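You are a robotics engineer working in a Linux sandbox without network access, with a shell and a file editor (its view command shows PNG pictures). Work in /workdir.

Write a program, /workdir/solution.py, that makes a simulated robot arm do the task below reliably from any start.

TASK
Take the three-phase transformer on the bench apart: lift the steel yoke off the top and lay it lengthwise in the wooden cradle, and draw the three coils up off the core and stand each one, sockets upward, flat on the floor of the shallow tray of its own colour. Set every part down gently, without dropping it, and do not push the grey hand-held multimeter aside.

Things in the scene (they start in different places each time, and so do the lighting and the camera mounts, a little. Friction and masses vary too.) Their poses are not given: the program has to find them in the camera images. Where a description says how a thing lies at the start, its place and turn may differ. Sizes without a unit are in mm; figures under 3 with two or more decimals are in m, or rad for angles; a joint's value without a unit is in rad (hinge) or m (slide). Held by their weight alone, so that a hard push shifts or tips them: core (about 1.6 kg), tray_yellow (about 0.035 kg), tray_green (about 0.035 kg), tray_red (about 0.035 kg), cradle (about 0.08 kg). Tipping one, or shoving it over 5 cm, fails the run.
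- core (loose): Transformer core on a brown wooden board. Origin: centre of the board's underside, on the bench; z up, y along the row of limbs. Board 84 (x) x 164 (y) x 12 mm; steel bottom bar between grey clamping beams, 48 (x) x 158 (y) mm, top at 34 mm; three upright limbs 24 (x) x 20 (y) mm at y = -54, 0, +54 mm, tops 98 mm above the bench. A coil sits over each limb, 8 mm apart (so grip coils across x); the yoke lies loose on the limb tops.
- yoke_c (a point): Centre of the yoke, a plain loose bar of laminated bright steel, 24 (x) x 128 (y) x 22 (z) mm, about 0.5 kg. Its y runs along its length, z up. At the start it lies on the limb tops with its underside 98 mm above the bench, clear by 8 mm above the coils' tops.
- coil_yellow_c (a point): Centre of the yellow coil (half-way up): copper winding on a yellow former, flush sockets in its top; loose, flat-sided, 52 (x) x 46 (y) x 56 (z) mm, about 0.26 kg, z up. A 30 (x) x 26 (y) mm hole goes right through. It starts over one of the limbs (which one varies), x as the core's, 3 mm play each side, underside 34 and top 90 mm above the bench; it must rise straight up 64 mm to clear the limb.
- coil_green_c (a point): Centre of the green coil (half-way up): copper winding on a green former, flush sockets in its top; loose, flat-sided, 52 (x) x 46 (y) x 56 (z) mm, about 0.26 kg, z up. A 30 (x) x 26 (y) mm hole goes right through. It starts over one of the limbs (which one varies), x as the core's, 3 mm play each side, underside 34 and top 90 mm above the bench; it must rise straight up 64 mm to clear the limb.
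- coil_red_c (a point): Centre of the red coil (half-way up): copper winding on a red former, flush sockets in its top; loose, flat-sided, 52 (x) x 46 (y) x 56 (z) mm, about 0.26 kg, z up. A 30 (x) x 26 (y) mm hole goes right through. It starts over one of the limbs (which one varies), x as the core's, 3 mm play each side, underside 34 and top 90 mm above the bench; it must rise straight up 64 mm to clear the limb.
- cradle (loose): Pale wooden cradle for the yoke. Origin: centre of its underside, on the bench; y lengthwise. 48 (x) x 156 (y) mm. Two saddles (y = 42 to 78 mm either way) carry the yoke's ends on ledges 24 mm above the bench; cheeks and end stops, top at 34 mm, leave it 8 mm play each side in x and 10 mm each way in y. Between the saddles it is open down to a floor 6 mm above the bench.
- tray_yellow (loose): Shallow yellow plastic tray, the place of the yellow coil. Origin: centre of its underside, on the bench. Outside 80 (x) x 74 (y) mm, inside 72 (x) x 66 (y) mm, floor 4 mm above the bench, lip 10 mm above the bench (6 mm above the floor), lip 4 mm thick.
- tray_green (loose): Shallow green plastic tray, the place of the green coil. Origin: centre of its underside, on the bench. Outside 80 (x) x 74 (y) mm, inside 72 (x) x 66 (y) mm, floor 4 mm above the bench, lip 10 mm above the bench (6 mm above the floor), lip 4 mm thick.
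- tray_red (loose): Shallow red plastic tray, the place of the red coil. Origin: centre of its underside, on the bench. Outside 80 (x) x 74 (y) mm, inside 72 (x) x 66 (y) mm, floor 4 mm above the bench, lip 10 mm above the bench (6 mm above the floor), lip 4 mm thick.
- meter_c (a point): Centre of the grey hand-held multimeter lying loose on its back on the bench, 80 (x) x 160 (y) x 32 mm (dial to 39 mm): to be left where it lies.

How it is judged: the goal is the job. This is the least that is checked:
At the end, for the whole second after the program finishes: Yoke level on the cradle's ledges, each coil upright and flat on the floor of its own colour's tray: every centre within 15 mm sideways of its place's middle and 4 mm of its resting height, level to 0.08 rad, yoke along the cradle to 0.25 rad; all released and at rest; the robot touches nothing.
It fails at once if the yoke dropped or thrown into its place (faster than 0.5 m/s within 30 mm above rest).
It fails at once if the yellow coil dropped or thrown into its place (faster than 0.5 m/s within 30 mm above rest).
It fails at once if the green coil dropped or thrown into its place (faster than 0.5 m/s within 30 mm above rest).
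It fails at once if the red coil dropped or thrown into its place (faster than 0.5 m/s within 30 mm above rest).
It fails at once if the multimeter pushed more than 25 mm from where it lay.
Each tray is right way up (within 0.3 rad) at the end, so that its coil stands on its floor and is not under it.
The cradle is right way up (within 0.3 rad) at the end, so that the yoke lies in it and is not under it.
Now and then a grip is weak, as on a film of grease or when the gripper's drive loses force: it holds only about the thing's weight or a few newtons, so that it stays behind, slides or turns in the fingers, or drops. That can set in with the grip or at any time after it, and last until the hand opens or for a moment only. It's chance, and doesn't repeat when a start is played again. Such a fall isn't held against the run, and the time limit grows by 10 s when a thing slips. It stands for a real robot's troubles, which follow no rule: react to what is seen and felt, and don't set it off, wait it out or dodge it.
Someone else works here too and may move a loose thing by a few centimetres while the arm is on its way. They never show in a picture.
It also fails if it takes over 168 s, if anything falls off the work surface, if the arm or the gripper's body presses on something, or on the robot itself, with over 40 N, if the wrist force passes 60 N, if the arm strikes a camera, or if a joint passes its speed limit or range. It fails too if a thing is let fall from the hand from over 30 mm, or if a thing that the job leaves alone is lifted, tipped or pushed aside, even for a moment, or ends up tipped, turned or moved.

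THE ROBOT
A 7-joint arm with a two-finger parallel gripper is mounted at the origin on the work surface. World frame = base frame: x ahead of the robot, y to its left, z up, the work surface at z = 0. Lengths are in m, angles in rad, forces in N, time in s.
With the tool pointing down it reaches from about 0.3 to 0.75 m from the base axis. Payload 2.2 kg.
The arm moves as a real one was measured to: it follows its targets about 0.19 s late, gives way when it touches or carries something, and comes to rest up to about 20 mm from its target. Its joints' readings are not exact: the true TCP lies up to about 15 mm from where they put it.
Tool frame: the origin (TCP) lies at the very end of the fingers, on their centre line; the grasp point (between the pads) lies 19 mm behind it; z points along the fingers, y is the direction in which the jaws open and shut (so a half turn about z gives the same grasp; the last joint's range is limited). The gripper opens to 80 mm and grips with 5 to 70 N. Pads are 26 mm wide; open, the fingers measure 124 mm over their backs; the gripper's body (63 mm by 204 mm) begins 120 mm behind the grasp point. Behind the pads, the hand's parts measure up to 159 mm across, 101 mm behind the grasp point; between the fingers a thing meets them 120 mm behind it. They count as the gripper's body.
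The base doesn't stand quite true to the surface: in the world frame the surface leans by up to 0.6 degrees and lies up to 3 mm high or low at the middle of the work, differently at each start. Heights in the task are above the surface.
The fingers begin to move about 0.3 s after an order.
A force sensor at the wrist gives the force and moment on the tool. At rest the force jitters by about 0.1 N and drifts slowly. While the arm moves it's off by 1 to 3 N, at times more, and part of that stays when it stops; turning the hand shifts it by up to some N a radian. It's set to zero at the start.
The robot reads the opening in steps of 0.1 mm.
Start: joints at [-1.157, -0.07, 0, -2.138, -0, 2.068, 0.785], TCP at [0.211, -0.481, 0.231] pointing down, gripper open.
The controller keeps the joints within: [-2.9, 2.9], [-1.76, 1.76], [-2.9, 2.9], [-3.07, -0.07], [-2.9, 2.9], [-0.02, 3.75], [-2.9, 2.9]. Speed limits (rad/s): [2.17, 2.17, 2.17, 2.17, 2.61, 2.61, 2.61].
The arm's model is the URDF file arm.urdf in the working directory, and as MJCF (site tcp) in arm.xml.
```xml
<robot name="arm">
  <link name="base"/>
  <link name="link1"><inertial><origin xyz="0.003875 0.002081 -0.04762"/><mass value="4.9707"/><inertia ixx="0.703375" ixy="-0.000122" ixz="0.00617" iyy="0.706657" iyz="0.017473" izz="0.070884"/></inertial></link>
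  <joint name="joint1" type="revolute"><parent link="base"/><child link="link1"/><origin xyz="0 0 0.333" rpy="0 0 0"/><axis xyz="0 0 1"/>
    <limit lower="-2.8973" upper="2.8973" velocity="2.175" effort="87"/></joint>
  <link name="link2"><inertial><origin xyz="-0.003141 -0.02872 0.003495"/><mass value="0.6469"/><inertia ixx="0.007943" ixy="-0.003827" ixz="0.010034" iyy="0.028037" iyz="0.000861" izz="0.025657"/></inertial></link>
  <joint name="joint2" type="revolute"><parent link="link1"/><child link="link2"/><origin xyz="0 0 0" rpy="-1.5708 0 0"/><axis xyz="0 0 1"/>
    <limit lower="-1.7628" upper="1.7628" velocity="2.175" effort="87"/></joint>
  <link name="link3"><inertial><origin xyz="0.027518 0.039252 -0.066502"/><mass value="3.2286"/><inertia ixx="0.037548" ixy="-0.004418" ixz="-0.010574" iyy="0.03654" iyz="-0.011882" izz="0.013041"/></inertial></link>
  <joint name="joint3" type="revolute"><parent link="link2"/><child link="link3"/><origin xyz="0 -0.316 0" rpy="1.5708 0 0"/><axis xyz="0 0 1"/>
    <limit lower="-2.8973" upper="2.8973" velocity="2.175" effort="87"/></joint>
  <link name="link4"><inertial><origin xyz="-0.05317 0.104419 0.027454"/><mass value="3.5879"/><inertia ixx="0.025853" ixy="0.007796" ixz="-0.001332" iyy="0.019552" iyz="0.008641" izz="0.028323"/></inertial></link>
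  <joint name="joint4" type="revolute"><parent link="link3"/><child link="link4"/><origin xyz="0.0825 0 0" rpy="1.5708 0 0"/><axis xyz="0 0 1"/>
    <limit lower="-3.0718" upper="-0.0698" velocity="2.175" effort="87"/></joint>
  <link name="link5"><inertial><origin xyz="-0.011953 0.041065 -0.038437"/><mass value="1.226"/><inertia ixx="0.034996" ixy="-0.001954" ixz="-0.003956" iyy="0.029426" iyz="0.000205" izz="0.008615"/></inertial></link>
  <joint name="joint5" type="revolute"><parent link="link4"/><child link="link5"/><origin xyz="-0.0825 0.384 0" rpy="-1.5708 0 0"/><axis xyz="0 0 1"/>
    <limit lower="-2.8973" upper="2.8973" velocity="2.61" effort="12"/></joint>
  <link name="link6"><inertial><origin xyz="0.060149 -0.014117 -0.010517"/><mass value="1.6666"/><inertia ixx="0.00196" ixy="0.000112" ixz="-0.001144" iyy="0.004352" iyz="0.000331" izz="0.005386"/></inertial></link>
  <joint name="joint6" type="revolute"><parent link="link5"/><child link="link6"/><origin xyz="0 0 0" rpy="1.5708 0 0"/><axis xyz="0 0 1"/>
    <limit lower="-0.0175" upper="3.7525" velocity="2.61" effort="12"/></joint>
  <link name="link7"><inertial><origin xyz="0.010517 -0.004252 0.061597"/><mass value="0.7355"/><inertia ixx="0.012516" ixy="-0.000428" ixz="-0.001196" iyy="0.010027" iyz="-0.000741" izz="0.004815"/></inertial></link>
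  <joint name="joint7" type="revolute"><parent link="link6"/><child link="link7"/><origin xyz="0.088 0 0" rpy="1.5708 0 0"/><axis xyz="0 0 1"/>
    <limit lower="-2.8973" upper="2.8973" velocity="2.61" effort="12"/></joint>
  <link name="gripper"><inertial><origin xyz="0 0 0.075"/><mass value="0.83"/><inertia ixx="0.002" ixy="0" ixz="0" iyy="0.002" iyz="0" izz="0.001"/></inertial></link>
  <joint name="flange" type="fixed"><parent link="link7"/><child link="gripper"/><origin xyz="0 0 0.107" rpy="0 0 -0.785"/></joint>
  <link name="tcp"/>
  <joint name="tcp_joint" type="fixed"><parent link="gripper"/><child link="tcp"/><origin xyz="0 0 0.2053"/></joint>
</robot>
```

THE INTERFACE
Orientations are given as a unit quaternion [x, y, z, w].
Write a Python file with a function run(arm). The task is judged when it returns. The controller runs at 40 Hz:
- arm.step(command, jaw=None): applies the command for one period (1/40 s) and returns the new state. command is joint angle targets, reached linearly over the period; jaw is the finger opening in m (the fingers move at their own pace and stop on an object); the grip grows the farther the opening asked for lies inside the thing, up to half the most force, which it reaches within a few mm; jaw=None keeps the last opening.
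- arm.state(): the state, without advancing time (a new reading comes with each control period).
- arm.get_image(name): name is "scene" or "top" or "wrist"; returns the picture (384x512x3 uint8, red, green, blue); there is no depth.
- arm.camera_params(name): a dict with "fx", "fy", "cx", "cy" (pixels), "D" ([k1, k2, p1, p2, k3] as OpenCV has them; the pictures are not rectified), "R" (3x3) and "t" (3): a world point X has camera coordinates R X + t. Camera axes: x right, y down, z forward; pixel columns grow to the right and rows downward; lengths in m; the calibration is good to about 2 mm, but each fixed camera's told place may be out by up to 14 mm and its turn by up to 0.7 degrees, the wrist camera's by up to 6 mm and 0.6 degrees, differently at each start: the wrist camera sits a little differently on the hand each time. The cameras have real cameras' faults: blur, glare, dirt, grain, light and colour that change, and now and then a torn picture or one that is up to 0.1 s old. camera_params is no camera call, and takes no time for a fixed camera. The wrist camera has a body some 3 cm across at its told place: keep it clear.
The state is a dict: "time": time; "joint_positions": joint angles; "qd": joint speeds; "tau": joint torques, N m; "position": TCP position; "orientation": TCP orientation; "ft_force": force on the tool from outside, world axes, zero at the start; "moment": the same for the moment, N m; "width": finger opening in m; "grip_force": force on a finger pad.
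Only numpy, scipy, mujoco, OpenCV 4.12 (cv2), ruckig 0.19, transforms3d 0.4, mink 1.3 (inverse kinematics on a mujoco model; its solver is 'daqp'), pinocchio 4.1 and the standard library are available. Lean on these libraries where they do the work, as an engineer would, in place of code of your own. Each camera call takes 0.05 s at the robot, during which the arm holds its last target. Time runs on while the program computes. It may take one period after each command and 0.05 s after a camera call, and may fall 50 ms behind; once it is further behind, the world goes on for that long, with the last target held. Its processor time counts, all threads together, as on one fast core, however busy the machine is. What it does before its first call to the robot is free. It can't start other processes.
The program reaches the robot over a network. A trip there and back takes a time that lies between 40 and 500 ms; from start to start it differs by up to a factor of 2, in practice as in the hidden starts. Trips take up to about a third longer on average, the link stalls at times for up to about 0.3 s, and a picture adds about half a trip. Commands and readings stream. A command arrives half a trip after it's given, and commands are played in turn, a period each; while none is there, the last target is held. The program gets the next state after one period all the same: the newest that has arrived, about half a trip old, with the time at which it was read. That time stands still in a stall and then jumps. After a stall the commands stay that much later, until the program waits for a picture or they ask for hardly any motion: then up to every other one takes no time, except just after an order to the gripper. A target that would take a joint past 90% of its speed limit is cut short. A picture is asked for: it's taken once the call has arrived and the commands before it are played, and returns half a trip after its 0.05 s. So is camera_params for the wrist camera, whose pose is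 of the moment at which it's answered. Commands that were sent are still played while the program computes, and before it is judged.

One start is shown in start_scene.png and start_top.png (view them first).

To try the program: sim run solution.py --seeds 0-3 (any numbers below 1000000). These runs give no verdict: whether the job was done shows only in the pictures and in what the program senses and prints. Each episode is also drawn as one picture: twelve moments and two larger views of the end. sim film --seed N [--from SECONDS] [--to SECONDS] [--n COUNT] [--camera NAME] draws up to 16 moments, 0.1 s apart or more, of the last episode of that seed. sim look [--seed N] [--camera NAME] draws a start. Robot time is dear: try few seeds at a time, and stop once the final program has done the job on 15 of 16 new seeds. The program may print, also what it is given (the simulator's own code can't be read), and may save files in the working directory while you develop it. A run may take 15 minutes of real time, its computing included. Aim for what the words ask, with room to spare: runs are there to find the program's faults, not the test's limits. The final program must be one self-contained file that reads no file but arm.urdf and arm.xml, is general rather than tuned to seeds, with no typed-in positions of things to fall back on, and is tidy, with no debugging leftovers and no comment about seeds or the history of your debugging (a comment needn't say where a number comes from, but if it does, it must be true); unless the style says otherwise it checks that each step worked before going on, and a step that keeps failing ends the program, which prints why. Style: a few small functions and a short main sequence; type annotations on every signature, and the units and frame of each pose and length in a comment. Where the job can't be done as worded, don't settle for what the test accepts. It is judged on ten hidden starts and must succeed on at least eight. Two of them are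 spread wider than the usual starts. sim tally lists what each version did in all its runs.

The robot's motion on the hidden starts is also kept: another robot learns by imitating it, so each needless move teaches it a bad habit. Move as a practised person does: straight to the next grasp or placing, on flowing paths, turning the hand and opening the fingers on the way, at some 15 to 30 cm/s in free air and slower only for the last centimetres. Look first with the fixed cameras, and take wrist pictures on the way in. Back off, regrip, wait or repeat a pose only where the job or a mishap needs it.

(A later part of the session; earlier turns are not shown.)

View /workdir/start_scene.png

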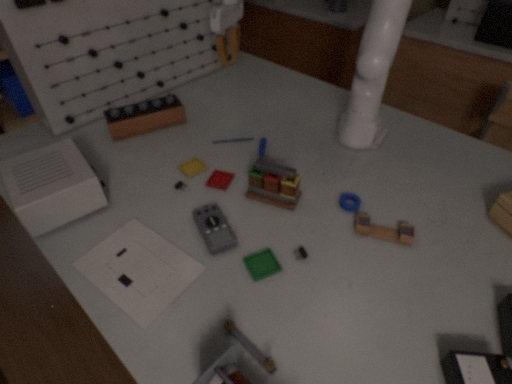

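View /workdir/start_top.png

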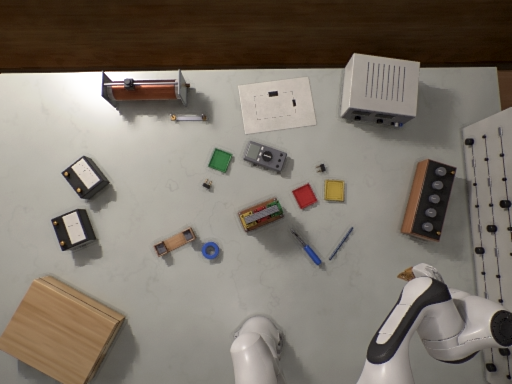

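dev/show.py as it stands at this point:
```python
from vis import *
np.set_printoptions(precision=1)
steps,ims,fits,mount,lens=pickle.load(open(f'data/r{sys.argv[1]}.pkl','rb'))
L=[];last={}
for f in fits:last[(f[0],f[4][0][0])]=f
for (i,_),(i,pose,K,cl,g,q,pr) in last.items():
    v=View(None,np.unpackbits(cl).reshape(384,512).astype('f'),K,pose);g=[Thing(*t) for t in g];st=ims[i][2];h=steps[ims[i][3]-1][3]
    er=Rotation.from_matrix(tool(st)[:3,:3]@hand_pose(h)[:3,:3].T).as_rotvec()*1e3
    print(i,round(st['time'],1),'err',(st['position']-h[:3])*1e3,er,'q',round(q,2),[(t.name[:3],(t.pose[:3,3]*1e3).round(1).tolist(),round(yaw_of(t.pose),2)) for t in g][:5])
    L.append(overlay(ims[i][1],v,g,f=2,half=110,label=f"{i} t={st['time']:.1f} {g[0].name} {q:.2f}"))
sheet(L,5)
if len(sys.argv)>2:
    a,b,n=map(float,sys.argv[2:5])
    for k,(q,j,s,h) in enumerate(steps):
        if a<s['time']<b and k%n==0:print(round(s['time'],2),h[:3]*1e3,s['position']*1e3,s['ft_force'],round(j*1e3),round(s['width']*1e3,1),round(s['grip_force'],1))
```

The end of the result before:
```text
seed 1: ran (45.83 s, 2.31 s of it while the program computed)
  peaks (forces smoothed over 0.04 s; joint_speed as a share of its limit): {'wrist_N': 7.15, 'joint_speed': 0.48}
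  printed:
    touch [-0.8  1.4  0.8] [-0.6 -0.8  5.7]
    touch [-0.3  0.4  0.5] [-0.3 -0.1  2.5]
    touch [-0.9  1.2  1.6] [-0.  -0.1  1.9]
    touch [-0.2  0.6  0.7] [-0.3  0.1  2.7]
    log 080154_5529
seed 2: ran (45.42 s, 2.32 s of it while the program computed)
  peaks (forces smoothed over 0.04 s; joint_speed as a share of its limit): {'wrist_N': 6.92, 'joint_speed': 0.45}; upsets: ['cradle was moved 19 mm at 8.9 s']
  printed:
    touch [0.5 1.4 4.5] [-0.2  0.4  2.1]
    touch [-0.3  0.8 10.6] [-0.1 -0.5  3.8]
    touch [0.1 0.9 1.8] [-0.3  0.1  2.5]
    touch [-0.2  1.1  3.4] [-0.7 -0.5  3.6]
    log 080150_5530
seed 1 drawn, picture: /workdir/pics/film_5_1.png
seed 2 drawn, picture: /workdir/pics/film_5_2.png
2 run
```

View /workdir/pics/film_5_2.png

```bash
cd /workdir; python dev/show.py 080154_5529; cp dev/m.png dev/m2.png; python dev/show.py 080150_5530 5 26 4
```

View /workdir/dev/m.png

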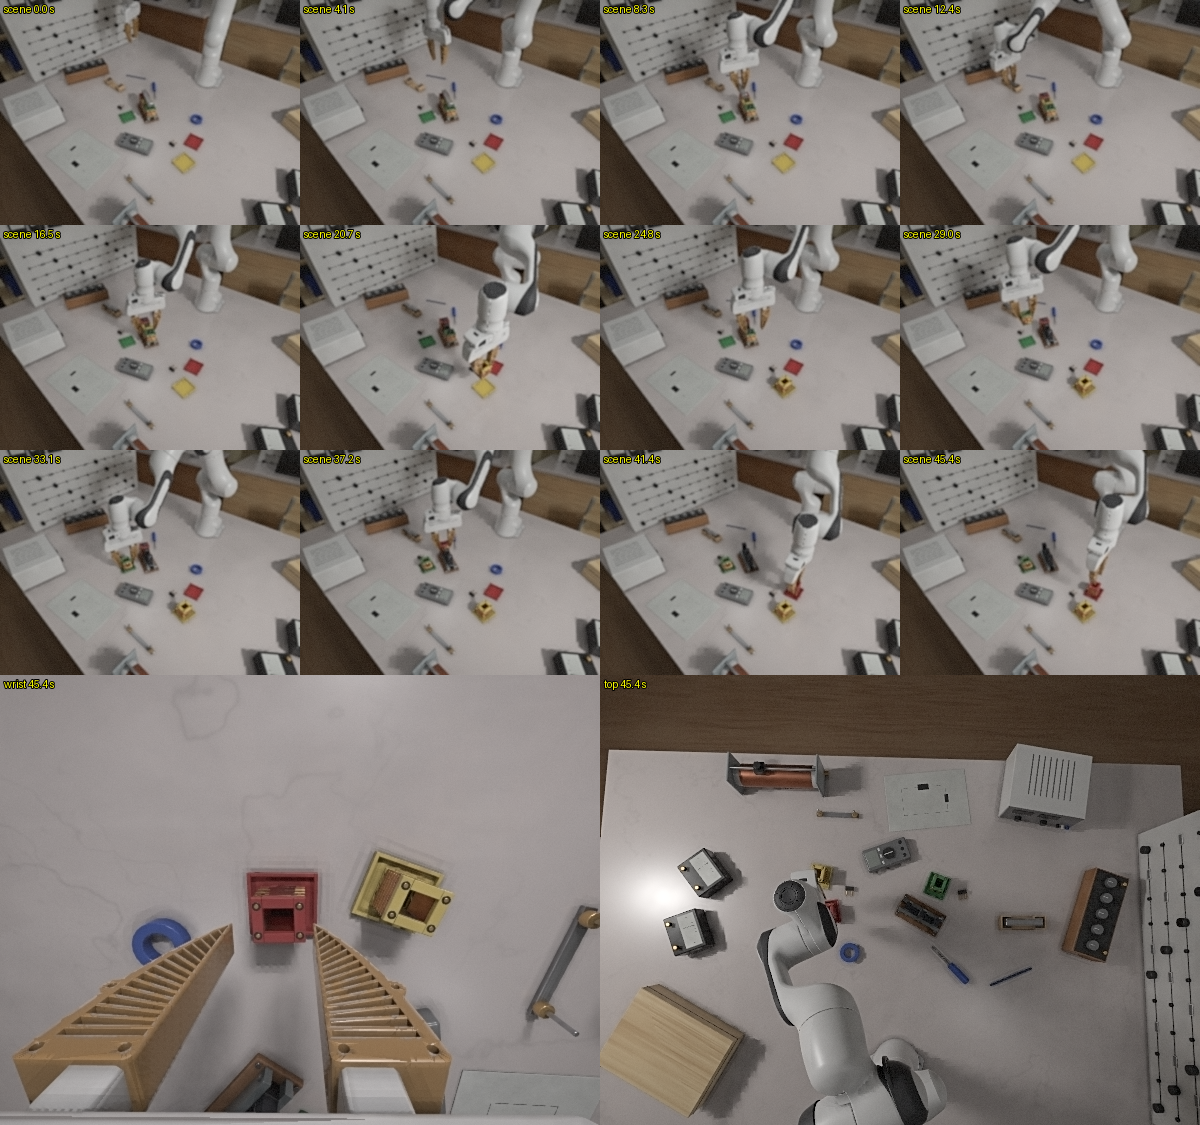

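```text
3 5.9 err [ 0.5  0.3 -0.5] [0.  0.2 2.8] q 0.83 [('cor', [536.2, -98.0, 4.4], -0.16), ('yok', [537.5, -96.4, 113.4], -0.13), ('red', [528.9, -152.7, 66.4], -0.15), ('gre', [536.5, -98.2, 66.4], -0.18), ('yel', [545.3, -44.1, 66.4], -0.16)]
4 11.1 err [-0.1  0.7 -1.5] [-0.9  0.3  2.5] q 0.86 [('yok', [407.6, 402.1, 108.5], 0.43)]
4 11.1 err [-0.1  0.7 -1.5] [-0.9  0.3  2.5] q 0.76 [('cra', [404.6, 425.5, 4.8], 0.47)]
6 17.4 err [ 0.6  0.6 -0.4] [-0.8 -1.2 -0.3] q 0.78 [('cor', [537.3, -98.5, 5.3], -0.15), ('red', [530.3, -149.0, 67.3], -0.17), ('gre', [538.4, -99.5, 67.3], -0.15), ('yel', [545.9, -43.4, 67.3], -0.17)]
7 21.7 err [ 0.8 -0.1  0.2] [-2.4 -0.8  1. ] q 0.75 [('yel', [619.7, 172.7, 127.6], -0.36)]
7 21.7 err [ 0.8 -0.1  0.2] [-2.4 -0.8  1. ] q 1.0 [('yel', [630.7, 196.2, 5.3], -0.34)]
9 27.2 err [ 0.5  0.3 -0.8] [-0.3  2.4  0.8] q 0.81 [('cor', [536.4, -98.8, 5.1], -0.16), ('red', [528.4, -151.8, 67.1], -0.18), ('gre', [537.4, -98.7, 67.1], -0.16)]
10 31.6 err [-0.3 -0.   1.4] [-2.3  3.   1.3] q 0.86 [('gre', [622.0, -321.9, 128.6], 0.1)]
10 31.6 err [-0.3 -0.   1.4] [-2.3  3.   1.3] q 0.99 [('gre', [622.9, -306.7, 4.3], 0.15)]
12 36.3 err [-0.1 -0.  -0.5] [-0.1  2.1  0.3] q 0.9 [('cor', [535.7, -98.7, 5.3], -0.16), ('red', [527.8, -151.1, 67.3], -0.17)]
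13 40.6 err [ 0.   0.6 -2.2] [3.7 3.9 4.5] q 0.45 [('red', [365.7, -293.6, 124.8], 0.27)]
13 40.6 err [ 0.   0.6 -2.2] [3.7 3.9 4.5] q 0.99 [('red', [358.9, -277.5, 4.6], 0.3)]
3 5.5 err [ 0.7  0.4 -0.5] [0.1 0.5 2.5] q 0.88 [('cor', [497.7, -84.2, 3.0], -0.48), ('yok', [496.0, -83.9, 112.0], -0.49), ('red', [471.8, -131.9, 65.0], -0.51), ('yel', [497.4, -84.5, 65.0], -0.51), ('gre', [523.1, -36.7, 65.0], -0.46)]
4 10.0 err [-0.   0.3  1.3] [-0.6  1.7  1.3] q 0.39 [('yok', [459.8, -450.7, 109.1], 0.0)]
4 10.0 err [-0.   0.3  1.3] [-0.6  1.7  1.3] q 0.93 [('cra', [473.7, -441.5, 2.2], 0.03)]
6 15.3 err [ 0.7 -0.1 -0.7] [0.3 1.7 0.1] q 0.88 [('cor', [497.6, -83.8, 4.8], -0.48), ('red', [472.2, -130.8, 66.8], -0.5), ('yel', [497.7, -83.2, 66.8], -0.48), ('gre', [522.9, -36.5, 66.8], -0.47)]
7 20.3 err [0.4 0.5 0.7] [-1.8 -1.3  2.6] q 0.7 [('yel', [626.8, 251.7, 127.6], -0.16)]
7 20.3 err [0.4 0.5 0.7] [-1.8 -1.3  2.6] q 0.98 [('yel', [630.8, 272.5, 4.4], -0.15)]
9 25.5 err [ 0.8  0.4 -0.7] [-0.2  1.2 -0.4] q 0.82 [('cor', [498.6, -84.6, 4.3], -0.47), ('red', [473.0, -131.3, 66.3], -0.51), ('gre', [523.8, -36.6, 66.3], -0.47)]
10 29.6 err [0.3 0.4 0.5] [-1.8 -1.3  0.8] q 0.86 [('gre', [595.0, -158.4, 172.2], -0.36)]
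10 29.6 err [0.3 0.4 0.5] [-1.8 -1.3  0.8] q 1.0 [('gre', [602.3, -143.2, 2.8], -0.34)]
12 34.9 err [ 0.2  0.5 -0.1] [0.4 0.5 1.6] q 0.91 [('cor', [497.1, -84.4, 3.7], -0.48), ('red', [471.1, -130.9, 65.7], -0.51)]
13 39.9 err [ 1.   0.4 -0.8] [-1.3  1.   0.2] q 0.47 [('red', [506.0, 216.2, 125.7], 0.16)]
13 39.9 err [ 1.   0.4 -0.8] [-1.3  1.   0.2] q 1.0 [('red', [503.1, 237.7, 3.4], 0.18)]
5.07 [504. -78. 165.] [501.3 -82.5 165.1] [-0.   1.8 -0.9] 80 80.0 0.0
5.87 [503.8 -78.2 164.7] [504.7 -77.5 164.5] [-1.   0.7  0.3] 52 80.0 0.0
5.97 [501.5 -79.9 161.4] [504.7 -77.5 164.5] [-0.9  0.8  0.3] 52 80.0 0.0
6.08 [497.9 -82.5 151.7] [504.7 -77.5 164.5] [-0.9  0.7  0.3] 52 80.0 0.0
6.17 [496.1 -83.8 137.3] [504.7 -77.5 164.5] [-0.9  0.9  0.5] 52 80.0 0.0
6.28 [496.  -83.9 121.9] [503.5 -78.  162.6] [-0.  -0.2  1.1] 52 80.0 0.0
6.38 [496.  -83.9 109.8] [499.2 -80.3 153.9] [-1.   1.7  1. ] 52 76.6 0.0
6.47 [496.  -83.9 104.1] [495.8 -82.5 139.8] [-0.6  1.6  1.1] 14 68.3 0.0
6.58 [496.  -83.9 103. ] [495.2 -82.8 121.1] [ 0.1  0.8 -1.7] 14 57.6 0.0
6.67 [496.  -83.9 103. ] [495.6 -82.9 107.3] [-1.1  0.4 -2.1] 14 52.7 0.0
6.78 [496.  -83.9 103. ] [496.1 -83.  101. ] [-0.3  1.1 -1.3] 14 52.1 0.0
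6.88 [496.  -83.9 103. ] [496.8 -83.1 100.9] [-0.2  0.7  0.6] 14 52.0 0.0
6.97 [496.  -83.9 103. ] [496.8 -83.1 100.9] [-0.6  0.7  0.1] 14 51.3 0.0
7.08 [496.  -83.9 103. ] [496.8 -83.1 100.9] [-0.5  0.9  0.2] 14 43.6 0.0
7.17 [496.  -83.9 103. ] [496.8 -83.1 100.9] [-0.6  0.8  0. ] 14 34.6 0.0
7.26 [496.  -83.9 103. ] [496.8 -83.1 100.9] [-0.7  0.8  0.2] 14 25.5 0.1
7.38 [496.  -83.9 103.3] [496.7 -83.1 100.8] [-3.9  2.7  4.8] 14 22.0 35.8
7.46 [496.  -83.9 106.6] [496.8 -83.1 100.9] [-3.8  2.8  4.6] 14 22.0 35.8
7.58 [496.  -83.9 114.6] [496.8 -83.1 100.9] [-3.8  2.8  4.6] 14 22.0 35.8
7.66 [495.9 -85.2 124. ] [496.8 -83.1 100.9] [-0.5  1.3  0.4] 14 21.9 29.5
7.77 [495.3 -91.4 130.8] [497.6 -83.3 102.8] [-1.5  1.1 -3.8] 14 22.0 26.2
7.88 [ 493.9 -105.3  132.8] [497.6 -83.3 111.4] [-1.4  0.1 -4.7] 14 21.3 35.0
7.96 [ 491.7 -127.   132.9] [497.8 -83.5 121.2] [-1.4  1.3 -3.6] 14 21.3 35.0
8.07 [ 489.1 -153.5  132.9] [497.8 -88.5 132.7] [-1.2  3.1 -1.6] 14 21.3 35.0
8.18 [ 486.3 -181.4  132.9] [ 496.5 -101.4  135.9] [-0.2  2.2 -3.3] 14 21.3 35.0
8.27 [ 483.6 -209.3  132.9] [ 493.3 -120.9  135.7] [-1.4  2.4 -4.8] 14 21.3 35.0
8.38 [ 480.8 -237.1  132.9] [ 489.8 -150.8  134.9] [-1.4  1.4 -4.7] 14 21.3 35.0
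8.47 [ 478.  -265.   132.9] [ 487.3 -180.1  134.3] [ 1.3 -1.2 -3.1] 14 21.3 35.0
8.57 [ 475.3 -292.8  132.9] [ 484.9 -208.1  133.8] [-0.2 -0.5 -5.8] 14 21.3 35.0
8.67 [ 472.5 -320.7  132.9] [ 482.8 -233.2  133.7] [ 0.1  1.8 -4.6] 14 21.3 35.0
8.77 [ 469.7 -348.6  132.6] [ 480.3 -260.6  133.9] [-0.6  0.9 -5.1] 14 21.3 35.0
8.88 [ 467.  -376.4  129.3] [ 477.3 -290.5  134.1] [-0.8 -0.1 -4.7] 14 21.3 35.0
8.97 [ 464.3 -403.3  122.2] [ 474.4 -318.4  134.4] [-0.8  0.2 -4.1] 14 21.3 35.0
9.07 [ 462.1 -425.7  114.2] [ 471.4 -346.3  134.5] [-1.4 -0.3 -4. ] 14 21.3 35.0
9.18 [ 460.6 -440.5  106.2] [ 468.5 -374.2  132.5] [-0.3  1.1 -4.2] 14 21.3 35.0
9.27 [ 459.9 -447.5   99.9] [ 465.9 -399.4  126.4] [-0.5 -0.4 -4.9] 14 21.3 35.0
9.38 [ 459.7 -449.1   97.9] [ 463.  -425.1  116.6] [-0.7 -1.1 -3.5] 14 21.3 35.0
9.47 [ 459.7 -449.1   97.9] [ 460.9 -439.8  108.5] [-0.2 -0.8 -4.5] 14 21.3 35.0
10.09 [ 459.8 -449.1   97.8] [ 459.8 -448.8   99.1] [-0.9  0.7 -4. ] 14 21.3 35.0
10.19 [ 461.6 -448.    95.6] [ 459.7 -448.9   99.1] [-1.1  0.7 -4.1] 14 21.3 35.0
10.29 [ 466.5 -444.9   87.7] [ 459.7 -448.8   99.1] [-1.   0.7 -4.3] 14 21.3 35.0
10.38 [ 471.5 -441.8   74.6] [ 459.8 -448.8   99.1] [-1.1  0.8 -4.1] 14 21.3 35.0
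10.48 [ 473.6 -440.5   60.2] [ 460.1 -448.6   98.1] [-2.2  0.1 -3.3] 14 21.3 35.0
10.59 [ 473.7 -440.5   48.6] [ 464.3 -445.6   91. ] [-1.5  0.3 -2.8] 14 21.3 35.0
10.69 [ 473.7 -440.5   41.9] [ 470.3 -441.3   77.3] [ 0.6  2.7 -3.6] 14 21.3 35.0
10.78 [ 473.7 -440.5   38.4] [ 473.8 -438.9   62.6] [-0.4  0.9 -4.4] 14 21.3 35.0
10.89 [ 473.7 -440.5   35.9] [ 474.2 -439.    48.1] [-1.5  0.4 -4.2] 14 21.3 35.0
10.98 [ 473.7 -440.5   33.4] [ 473.9 -438.8   41.4] [-0.8  0.9 -5. ] 14 21.3 35.0
11.09 [ 473.7 -440.5   30.9] [ 474.  -438.8   39.1] [-1.2  0.6 -4.2] 14 21.3 35.0
11.18 [ 473.7 -440.5   28.4] [ 474.1 -438.9   38.6] [-0.9  0.5 -3.6] 14 21.3 35.0
11.28 [ 473.7 -440.5   25.9] [ 474.  -438.9   37.1] [-1.5  1.  -3.3] 14 21.3 35.0
11.39 [ 473.7 -440.5   23.4] [ 473.9 -438.8   34.4] [-1.5 -0.  -4. ] 14 21.3 35.0
11.48 [ 473.7 -440.5   20.9] [ 473.8 -438.7   31.7] [-1.2  0.6 -4. ] 14 21.3 35.0
11.59 [ 473.7 -440.5   18.7] [ 474.2 -439.    30.5] [-1.5  1.4 -0.7] 14 21.3 35.0
11.7 [ 473.7 -440.5   19. ] [ 474.5 -439.3   30.5] [-1.6  1.3 -0.1] 36 21.3 35.0
11.79 [ 473.7 -440.5   21.9] [ 474.6 -439.5   30.5] [-1.7  1.5  1.5] 36 21.3 35.0
11.89 [ 473.7 -440.5   26.7] [ 474.7 -439.6   30.5] [-1.8  1.5  2. ] 36 21.3 35.0
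11.99 [ 473.7 -440.5   29.4] [ 474.8 -439.6   30.4] [-1.2  0.9  1.7] 36 21.3 35.0
12.09 [ 473.7 -440.5   29.6] [ 474.8 -439.7   30.5] [-0.9  0.8 -0. ] 36 21.3 35.0
12.56 [ 473.7 -440.5   29.6] [ 473.7 -438.7   30. ] [-0.9  0.6  0.1] 36 36.0 0.0
12.67 [ 473.7 -440.5   30.9] [ 473.7 -438.6   30. ] [-0.9  0.4  0.1] 36 36.0 0.0
12.77 [ 473.7 -440.5   37.2] [ 473.7 -438.6   30. ] [-0.8  0.5  0.2] 36 36.0 0.0
12.87 [ 473.7 -440.5   51.1] [ 473.7 -438.6   30. ] [-1.   0.7  0.4] 36 36.0 0.0
12.97 [ 473.7 -440.5   71. ] [ 473.8 -438.7   30.7] [-0.7  0.3 -0.6] 36 36.0 0.0
13.06 [ 473.7 -439.8   93.1] [ 473.7 -438.6   35.3] [-0.6  0.5 -1.2] 80 36.0 0.0
13.17 [ 474.  -435.2  113.4] [ 473.9 -438.8   50.4] [-0.3  0.9 -1.2] 80 36.0 0.0
13.27 [ 474.8 -423.2  127.8] [ 474.8 -439.5   72.7] [-0.4  3.4 -0.7] 80 36.0 0.0
13.37 [ 476.2 -403.3  134.5] [ 475.1 -439.7   97.1] [-0.2  0.3 -0.3] 80 36.0 0.0
13.47 [ 477.9 -377.5  136. ] [ 474.9 -436.2  118.2] [-0.9 -0.2  1.6] 80 36.0 0.0
13.56 [ 479.7 -349.7  136. ] [ 476.  -426.9  131.5] [-0.9 -0.7  1.8] 80 40.7 0.0
13.67 [ 481.6 -321.7  136. ] [ 476.7 -404.3  136.9] [-1.1 -1.5  1.2] 80 50.9 0.0
13.77 [ 483.5 -293.8  136. ] [ 477.7 -376.6  136. ] [-1.4  0.6 -0.5] 80 60.8 0.0
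13.87 [ 485.3 -265.9  136. ] [ 480.8 -348.5  134.3] [-1.4  0.2 -2.2] 80 70.8 0.0
13.97 [ 487.2 -237.9  136. ] [ 483.1 -320.9  133.9] [-1.4  1.3  1. ] 80 78.5 0.0
14.07 [ 489. -210.  136.] [ 484.9 -293.7  134.5] [0.3 0.1 0.7] 80 79.9 0.0
14.16 [ 490.9 -182.   136. ] [ 486.5 -268.6  135.1] [1.  0.3 2.2] 80 80.0 0.0
14.26 [ 492.8 -154.1  136. ] [ 488.2 -240.9  135.4] [-1.3  1.5  0.3] 80 80.0 0.0
14.37 [ 494.5 -127.5  136. ] [ 490.2 -210.6  135.5] [ 0.7 -0.1 -0.3] 80 80.0 0.0
14.47 [ 496.  -105.9  136. ] [ 492.  -182.6  135.4] [-1.8 -0.   0.1] 80 80.0 0.0
14.57 [496.9 -92.  136. ] [ 493.9 -154.7  135.3] [-2.3  1.7  1.1] 80 80.0 0.0
14.66 [497.3 -85.8 136. ] [ 495.6 -129.8  135.2] [-0.6  3.3  1.6] 80 80.0 0.0
14.76 [497.4 -84.5 136. ] [ 497.1 -106.6  135.2] [-1.1  2.5  0.8] 80 80.0 0.0
14.87 [497.4 -84.5 136. ] [498.1 -90.7 135.2] [-0.3  2.  -0.4] 80 80.0 0.0
15.5 [497.4 -84.4 135.7] [498.1 -84.6 135.4] [-0.9  1.2  0.2] 80 80.0 0.0
15.6 [497.5 -83.8 132.5] [498.  -84.6 135.4] [-0.9  1.   0.1] 80 80.0 0.0
15.68 [497.7 -83.2 122.5] [498.  -84.6 135.4] [-0.7  1.1  0.2] 80 80.0 0.0
15.8 [497.7 -83.2 106.7] [498.  -84.5 135.2] [-0.6  1.2  0.7] 80 80.0 0.0
15.9 [497.7 -83.2  88.8] [497.6 -83.4 132.9] [-0.2  1.7  1.7] 80 80.0 0.0
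16.0 [497.7 -83.2  72.4] [497.3 -82.5 123.5] [-0.9 -0.2  1.4] 80 80.0 0.0
16.1 [497.7 -83.2  61.4] [497.  -82.4 106.6] [-1.6  2.   0.7] 80 80.0 0.0
16.2 [497.7 -83.2  57.3] [496.8 -82.4  86.9] [-0.7 -0.3 -1. ] 42 80.0 0.0
16.3 [497.7 -83.2  56.8] [496.9 -82.5  69.3] [ 0.1  1.5 -0.1] 42 80.0 0.0
16.4 [497.7 -83.2  56.8] [497.3 -82.5  58. ] [-0.   0.4 -1.5] 42 80.0 0.0
16.5 [497.7 -83.2  56.8] [497.9 -82.6  55. ] [-0.3  0.6 -0.6] 42 80.0 0.0
16.59 [497.7 -83.2  56.8] [498.5 -82.8  55.2] [-0.5  0.7  0.3] 42 80.0 0.0
16.7 [497.7 -83.2  56.8] [498.5 -82.7  55.2] [-0.7  1.   0.2] 42 77.9 0.0
16.79 [497.7 -83.2  56.8] [498.5 -82.8  55.2] [-0.7  0.8  0.1] 42 70.0 0.0
16.79 [497.7 -83.2  56.8] [498.5 -82.8  55.2] [-0.7  0.8  0.1] 42 70.0 0.0
17.0 [497.7 -83.2  56.8] [498.5 -82.7  55.1] [-0.7  0.6  0. ] 42 50.4 35.0
17.1 [497.7 -83.2  57.4] [498.5 -82.7  55.1] [-0.9  0.8  0.4] 42 50.4 35.0
17.2 [497.7 -83.2  62.1] [498.5 -82.7  55.2] [-0.9  0.6  0.4] 42 50.4 35.0
17.3 [497.7 -83.2  73.8] [498.5 -82.7  55.1] [-1.1  0.7  0.4] 42 50.4 35.0
17.39 [497.7 -83.2  90.5] [498.6 -82.7  55.2] [-0.5  0.8 -2.4] 42 50.4 35.0
17.49 [497.7 -83.2 108.5] [499.  -82.8  57.4] [-0.   0.3 -4.7] 42 50.4 35.0
17.58 [497.7 -83.2 126.5] [498.5 -82.7  66.5] [ 0.3  0.9 -4.1] 42 50.4 35.0
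17.69 [497.7 -83.2 143.4] [499.3 -82.8  86.7] [-0.9  0.4 -3. ] 42 50.4 35.0
17.78 [498.2 -81.9 155.5] [499.4 -82.7 105.8] [-2.   1.2 -3.5] 42 50.4 35.0
17.9 [500.4 -76.1 160.5] [499.4 -82.7 127.9] [-1.4 -0.3 -2.2] 42 50.4 35.0
18.0 [505.4 -63.  161.2] [499.5 -82.7 144.5] [-1.1  0.5 -1.6] 42 50.4 35.0
18.09 [513.2 -42.7 161.2] [499.7 -82.3 156. ] [-0.5  0.3 -1.2] 42 50.4 35.0
18.18 [522.8 -17.8 161.2] [500.8 -78.9 161.3] [ 0.1 -1.4 -1.4] 42 50.4 35.0
18.3 [532.8   8.3 161.2] [504.5 -65.4 161.9] [-1.5 -0.3 -1.6] 42 50.4 35.0
18.39 [542.8  34.5 161.2] [511.  -46.8 161.3] [-1.1 -2.5 -3.6] 42 50.4 35.0
18.5 [552.9  60.6 161.2] [522.1 -18.9 160.9] [ 0.4  2.6 -3.6] 42 50.4 35.0
18.58 [562.9  86.8 161.2] [531.3   3.7 160.8] [-0.2  2.1 -3.1] 42 50.4 35.0
18.7 [572.9 112.9 161.2] [543.6  33.9 160.8] [-0.4 -0.1 -1.3] 42 50.4 35.0
18.8 [583.  139.  161.2] [553.7  59.3 161. ] [ 0.1  1.5 -1.8] 42 50.4 35.0
18.88 [593.  165.2 160.6] [561.2  78.6 161.2] [-0.6  0.5 -4.1] 42 50.4 35.0
18.97 [603.  191.3 156.2] [570.3 102.4 161.4] [-0.5  1.6 -3.7] 42 50.4 35.0
18.97 [612.4 215.8 148.6] [570.3 102.4 161.4] [-0.5  1.6 -3.7] 42 50.4 35.0
19.19 [619.8 235.1 140.6] [592.7 161.2 161.8] [-1.   0.9 -1.6] 42 50.4 35.0
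19.3 [624.4 247.  132.6] [601.2 183.7 159.4] [ 0.   2.7 -2.2] 42 50.4 35.0
19.4 [626.3 252.  124.6] [605.8 194.1 155.6] [-1.8  0.3 -2.7] 42 50.4 35.0
19.49 [626.6 252.8 118.3] [611.6 204.9 150.9] [-0.8 -1.1 -2.9] 42 50.4 35.0
19.59 [626.6 252.8 116.3] [619.1 221.8 144.7] [-0.5  0.2 -3.6] 42 50.4 35.0
19.69 [626.6 252.8 116.2] [624.6 238.5 138. ] [-0.5  0.9 -2.9] 42 50.4 35.0
20.38 [626.7 252.9 116.2] [626.9 253.2 116.7] [-1.2  0.6 -2.8] 42 50.4 35.0
20.48 [627.1 255.  116.2] [626.9 253.2 116.7] [-1.   0.8 -2.7] 42 50.4 35.0
20.59 [628.4 261.2 114. ] [626.9 253.2 116.7] [-1.   0.6 -2.7] 42 50.4 35.0
20.69 [629.9 268.3 105.9] [626.9 253.2 116.6] [-0.9  0.6 -2.9] 42 50.4 35.0
20.79 [630.7 272.6  91.3] [626.4 254.4 116.5] [-1.2  0.4 -2.7] 42 50.4 35.0
20.89 [630.9 273.2  73.7] [627.1 259.7 115.2] [-1.1 -0.6 -1.7] 42 50.4 35.0
20.99 [630.9 273.2  57.2] [627.7 267.2 109. ] [-0.6  1.  -0.7] 42 50.4 35.0
21.07 [630.9 273.2  45.7] [628.2 272.   97.5] [-0.2  2.6 -0.4] 42 50.4 35.0
21.17 [630.9 273.2  39.6] [629.8 274.   80.7] [-1.1  1.7 -1.7] 42 50.4 35.0
21.29 [630.9 273.2  36.5] [630.5 274.   57.2] [-0.7  2.  -2.9] 42 50.4 35.0
21.38 [630.9 273.2  34. ] [630.  273.8  44.6] [-1.2  1.3 -3.9] 42 50.9 21.6
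21.48 [630.9 273.2  31.5] [629.8 273.7  38.4] [-1.1  0.7 -3.1] 42 50.2 35.0
21.59 [630.9 273.2  29. ] [630.1 273.8  37.1] [-1.1  0.5 -2.4] 42 50.2 35.0
21.69 [630.9 273.2  26.5] [630.2 273.9  36.5] [-1.1  0.6 -1.6] 42 50.2 35.0
21.78 [630.9 273.2  24. ] [630.3 273.9  35.2] [-2.1 -0.2  2.3] 42 50.2 35.0
21.88 [630.9 273.2  23.7] [630.8 274.1  35.3] [-1.2 -0.3  1.4] 64 50.2 35.0
21.99 [630.9 273.2  25.8] [631.1 274.2  35.1] [-1.7 -0.2  2.6] 64 50.2 35.0
22.09 [630.9 273.2  30.4] [631.3 274.3  35.1] [-1.9 -0.4  4. ] 64 50.2 35.0
22.19 [630.9 273.2  33.8] [631.5 274.4  35.1] [-1.7  0.3  2.5] 64 50.2 35.0
22.29 [630.9 273.2  34.3] [631.5 274.5  35.1] [-1.4  0.5  1.7] 64 50.2 35.0
22.38 [630.9 273.2  34.3] [631.5 274.4  35.2] [-0.3  0.8 -0.6] 64 50.7 22.9
22.87 [630.9 273.2  35. ] [630.4 273.9  34.9] [-0.9  0.4 -0.1] 64 64.4 0.0
22.98 [630.9 273.2  39.6] [630.4 273.9  34.9] [-0.9  0.4  0.1] 64 64.4 0.0
23.05 [630.9 273.2  51.6] [630.4 273.9  34.9] [-1.1  0.4  0. ] 64 64.4 0.0
23.18 [630.9 273.2  70.3] [630.4 274.   35.2] [-0.9  0.6 -0.6] 64 64.4 0.0
23.28 [630.8 273.   91.9] [630.4 274.   39.7] [-1.6  0.8 -1.3] 80 64.4 0.0
23.37 [629.7 269.9 112.4] [630.9 274.2  49.4] [-0.7  1.4 -0.7] 80 64.4 0.0
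23.48 [626.4 260.4 127.8] [631.7 274.6  69.7] [-0.4  1.9 -0.5] 80 64.4 0.0
23.57 [620.5 243.4 135.7] [632.  274.8  92.5] [0.2 0.6 0.8] 80 64.4 0.0
23.66 [612.4 220.1 137.7] [631.4 273.8 110.9] [0.5 1.7 0.3] 80 64.4 0.0
23.77 [603.2 193.9 137.8] [629.2 265.2 131. ] [1.3 3.4 2.4] 80 66.5 0.0
23.86 [594.  167.5 137.8] [625.  250.8 138. ] [1.1 1.6 1.9] 80 73.6 0.0
23.98 [584.8 141.  137.8] [614.4 221.  138.9] [-2.1 -0.2  0.1] 80 79.4 0.0
24.07 [575.6 114.6 137.8] [606.1 193.  137.2] [-0.4 -0.6 -1.5] 80 80.0 0.0
24.17 [566.4  88.2 137.8] [597.8 168.  136.5] [-0.3  1.8 -0.4] 80 80.0 0.0
24.24 [557.2  61.7 137.8] [590.8 148.6 136.6] [-1.  -0.   0.9] 80 80.0 0.0
24.38 [548.   35.3 137.8] [578.2 114.5 137.2] [-1.3  0.2 -0.2] 80 80.0 0.0
24.47 [539.    9.5 137.8] [569.5  90.8 137.6] [-0.6 -1.   1.7] 80 80.0 0.0
24.57 [531.4 -12.3 137.8] [560.7  66.9 137.8] [-0.3 -0.9 -0.2] 80 80.0 0.0
24.68 [526.2 -27.1 137.8] [551.3  41.7 137.7] [-0.7  0.1 -1.1] 80 80.0 0.0
24.77 [523.6 -34.5 137.8] [542.6  16.8 137.4] [ 0.5  1.4 -1. ] 80 80.0 0.0
24.88 [523.  -36.4 137.8] [534.4  -7.2 137.1] [-0.7  0.8  0.3] 80 80.0 0.0
24.98 [522.9 -36.5 137.8] [528.2 -25.1 137.1] [-1.4  0.8 -0.4] 80 80.0 0.0
25.67 [523.  -36.5 137.7] [523.8 -36.1 137.2] [-0.6  0.8 -0. ] 80 80.0 0.0
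25.76 [523.8 -36.6 135.5] [523.7 -36.1 137.2] [-0.6  0.8 -0.1] 80 80.0 0.0
25.88 [523.8 -36.6 127.5] [523.7 -36.1 137.2] [-0.7  0.7 -0. ] 80 80.0 0.0
25.97 [523.8 -36.6 112.7] [523.8 -36.1 137.2] [-0.8  0.8 -0.1] 80 80.0 0.0
```

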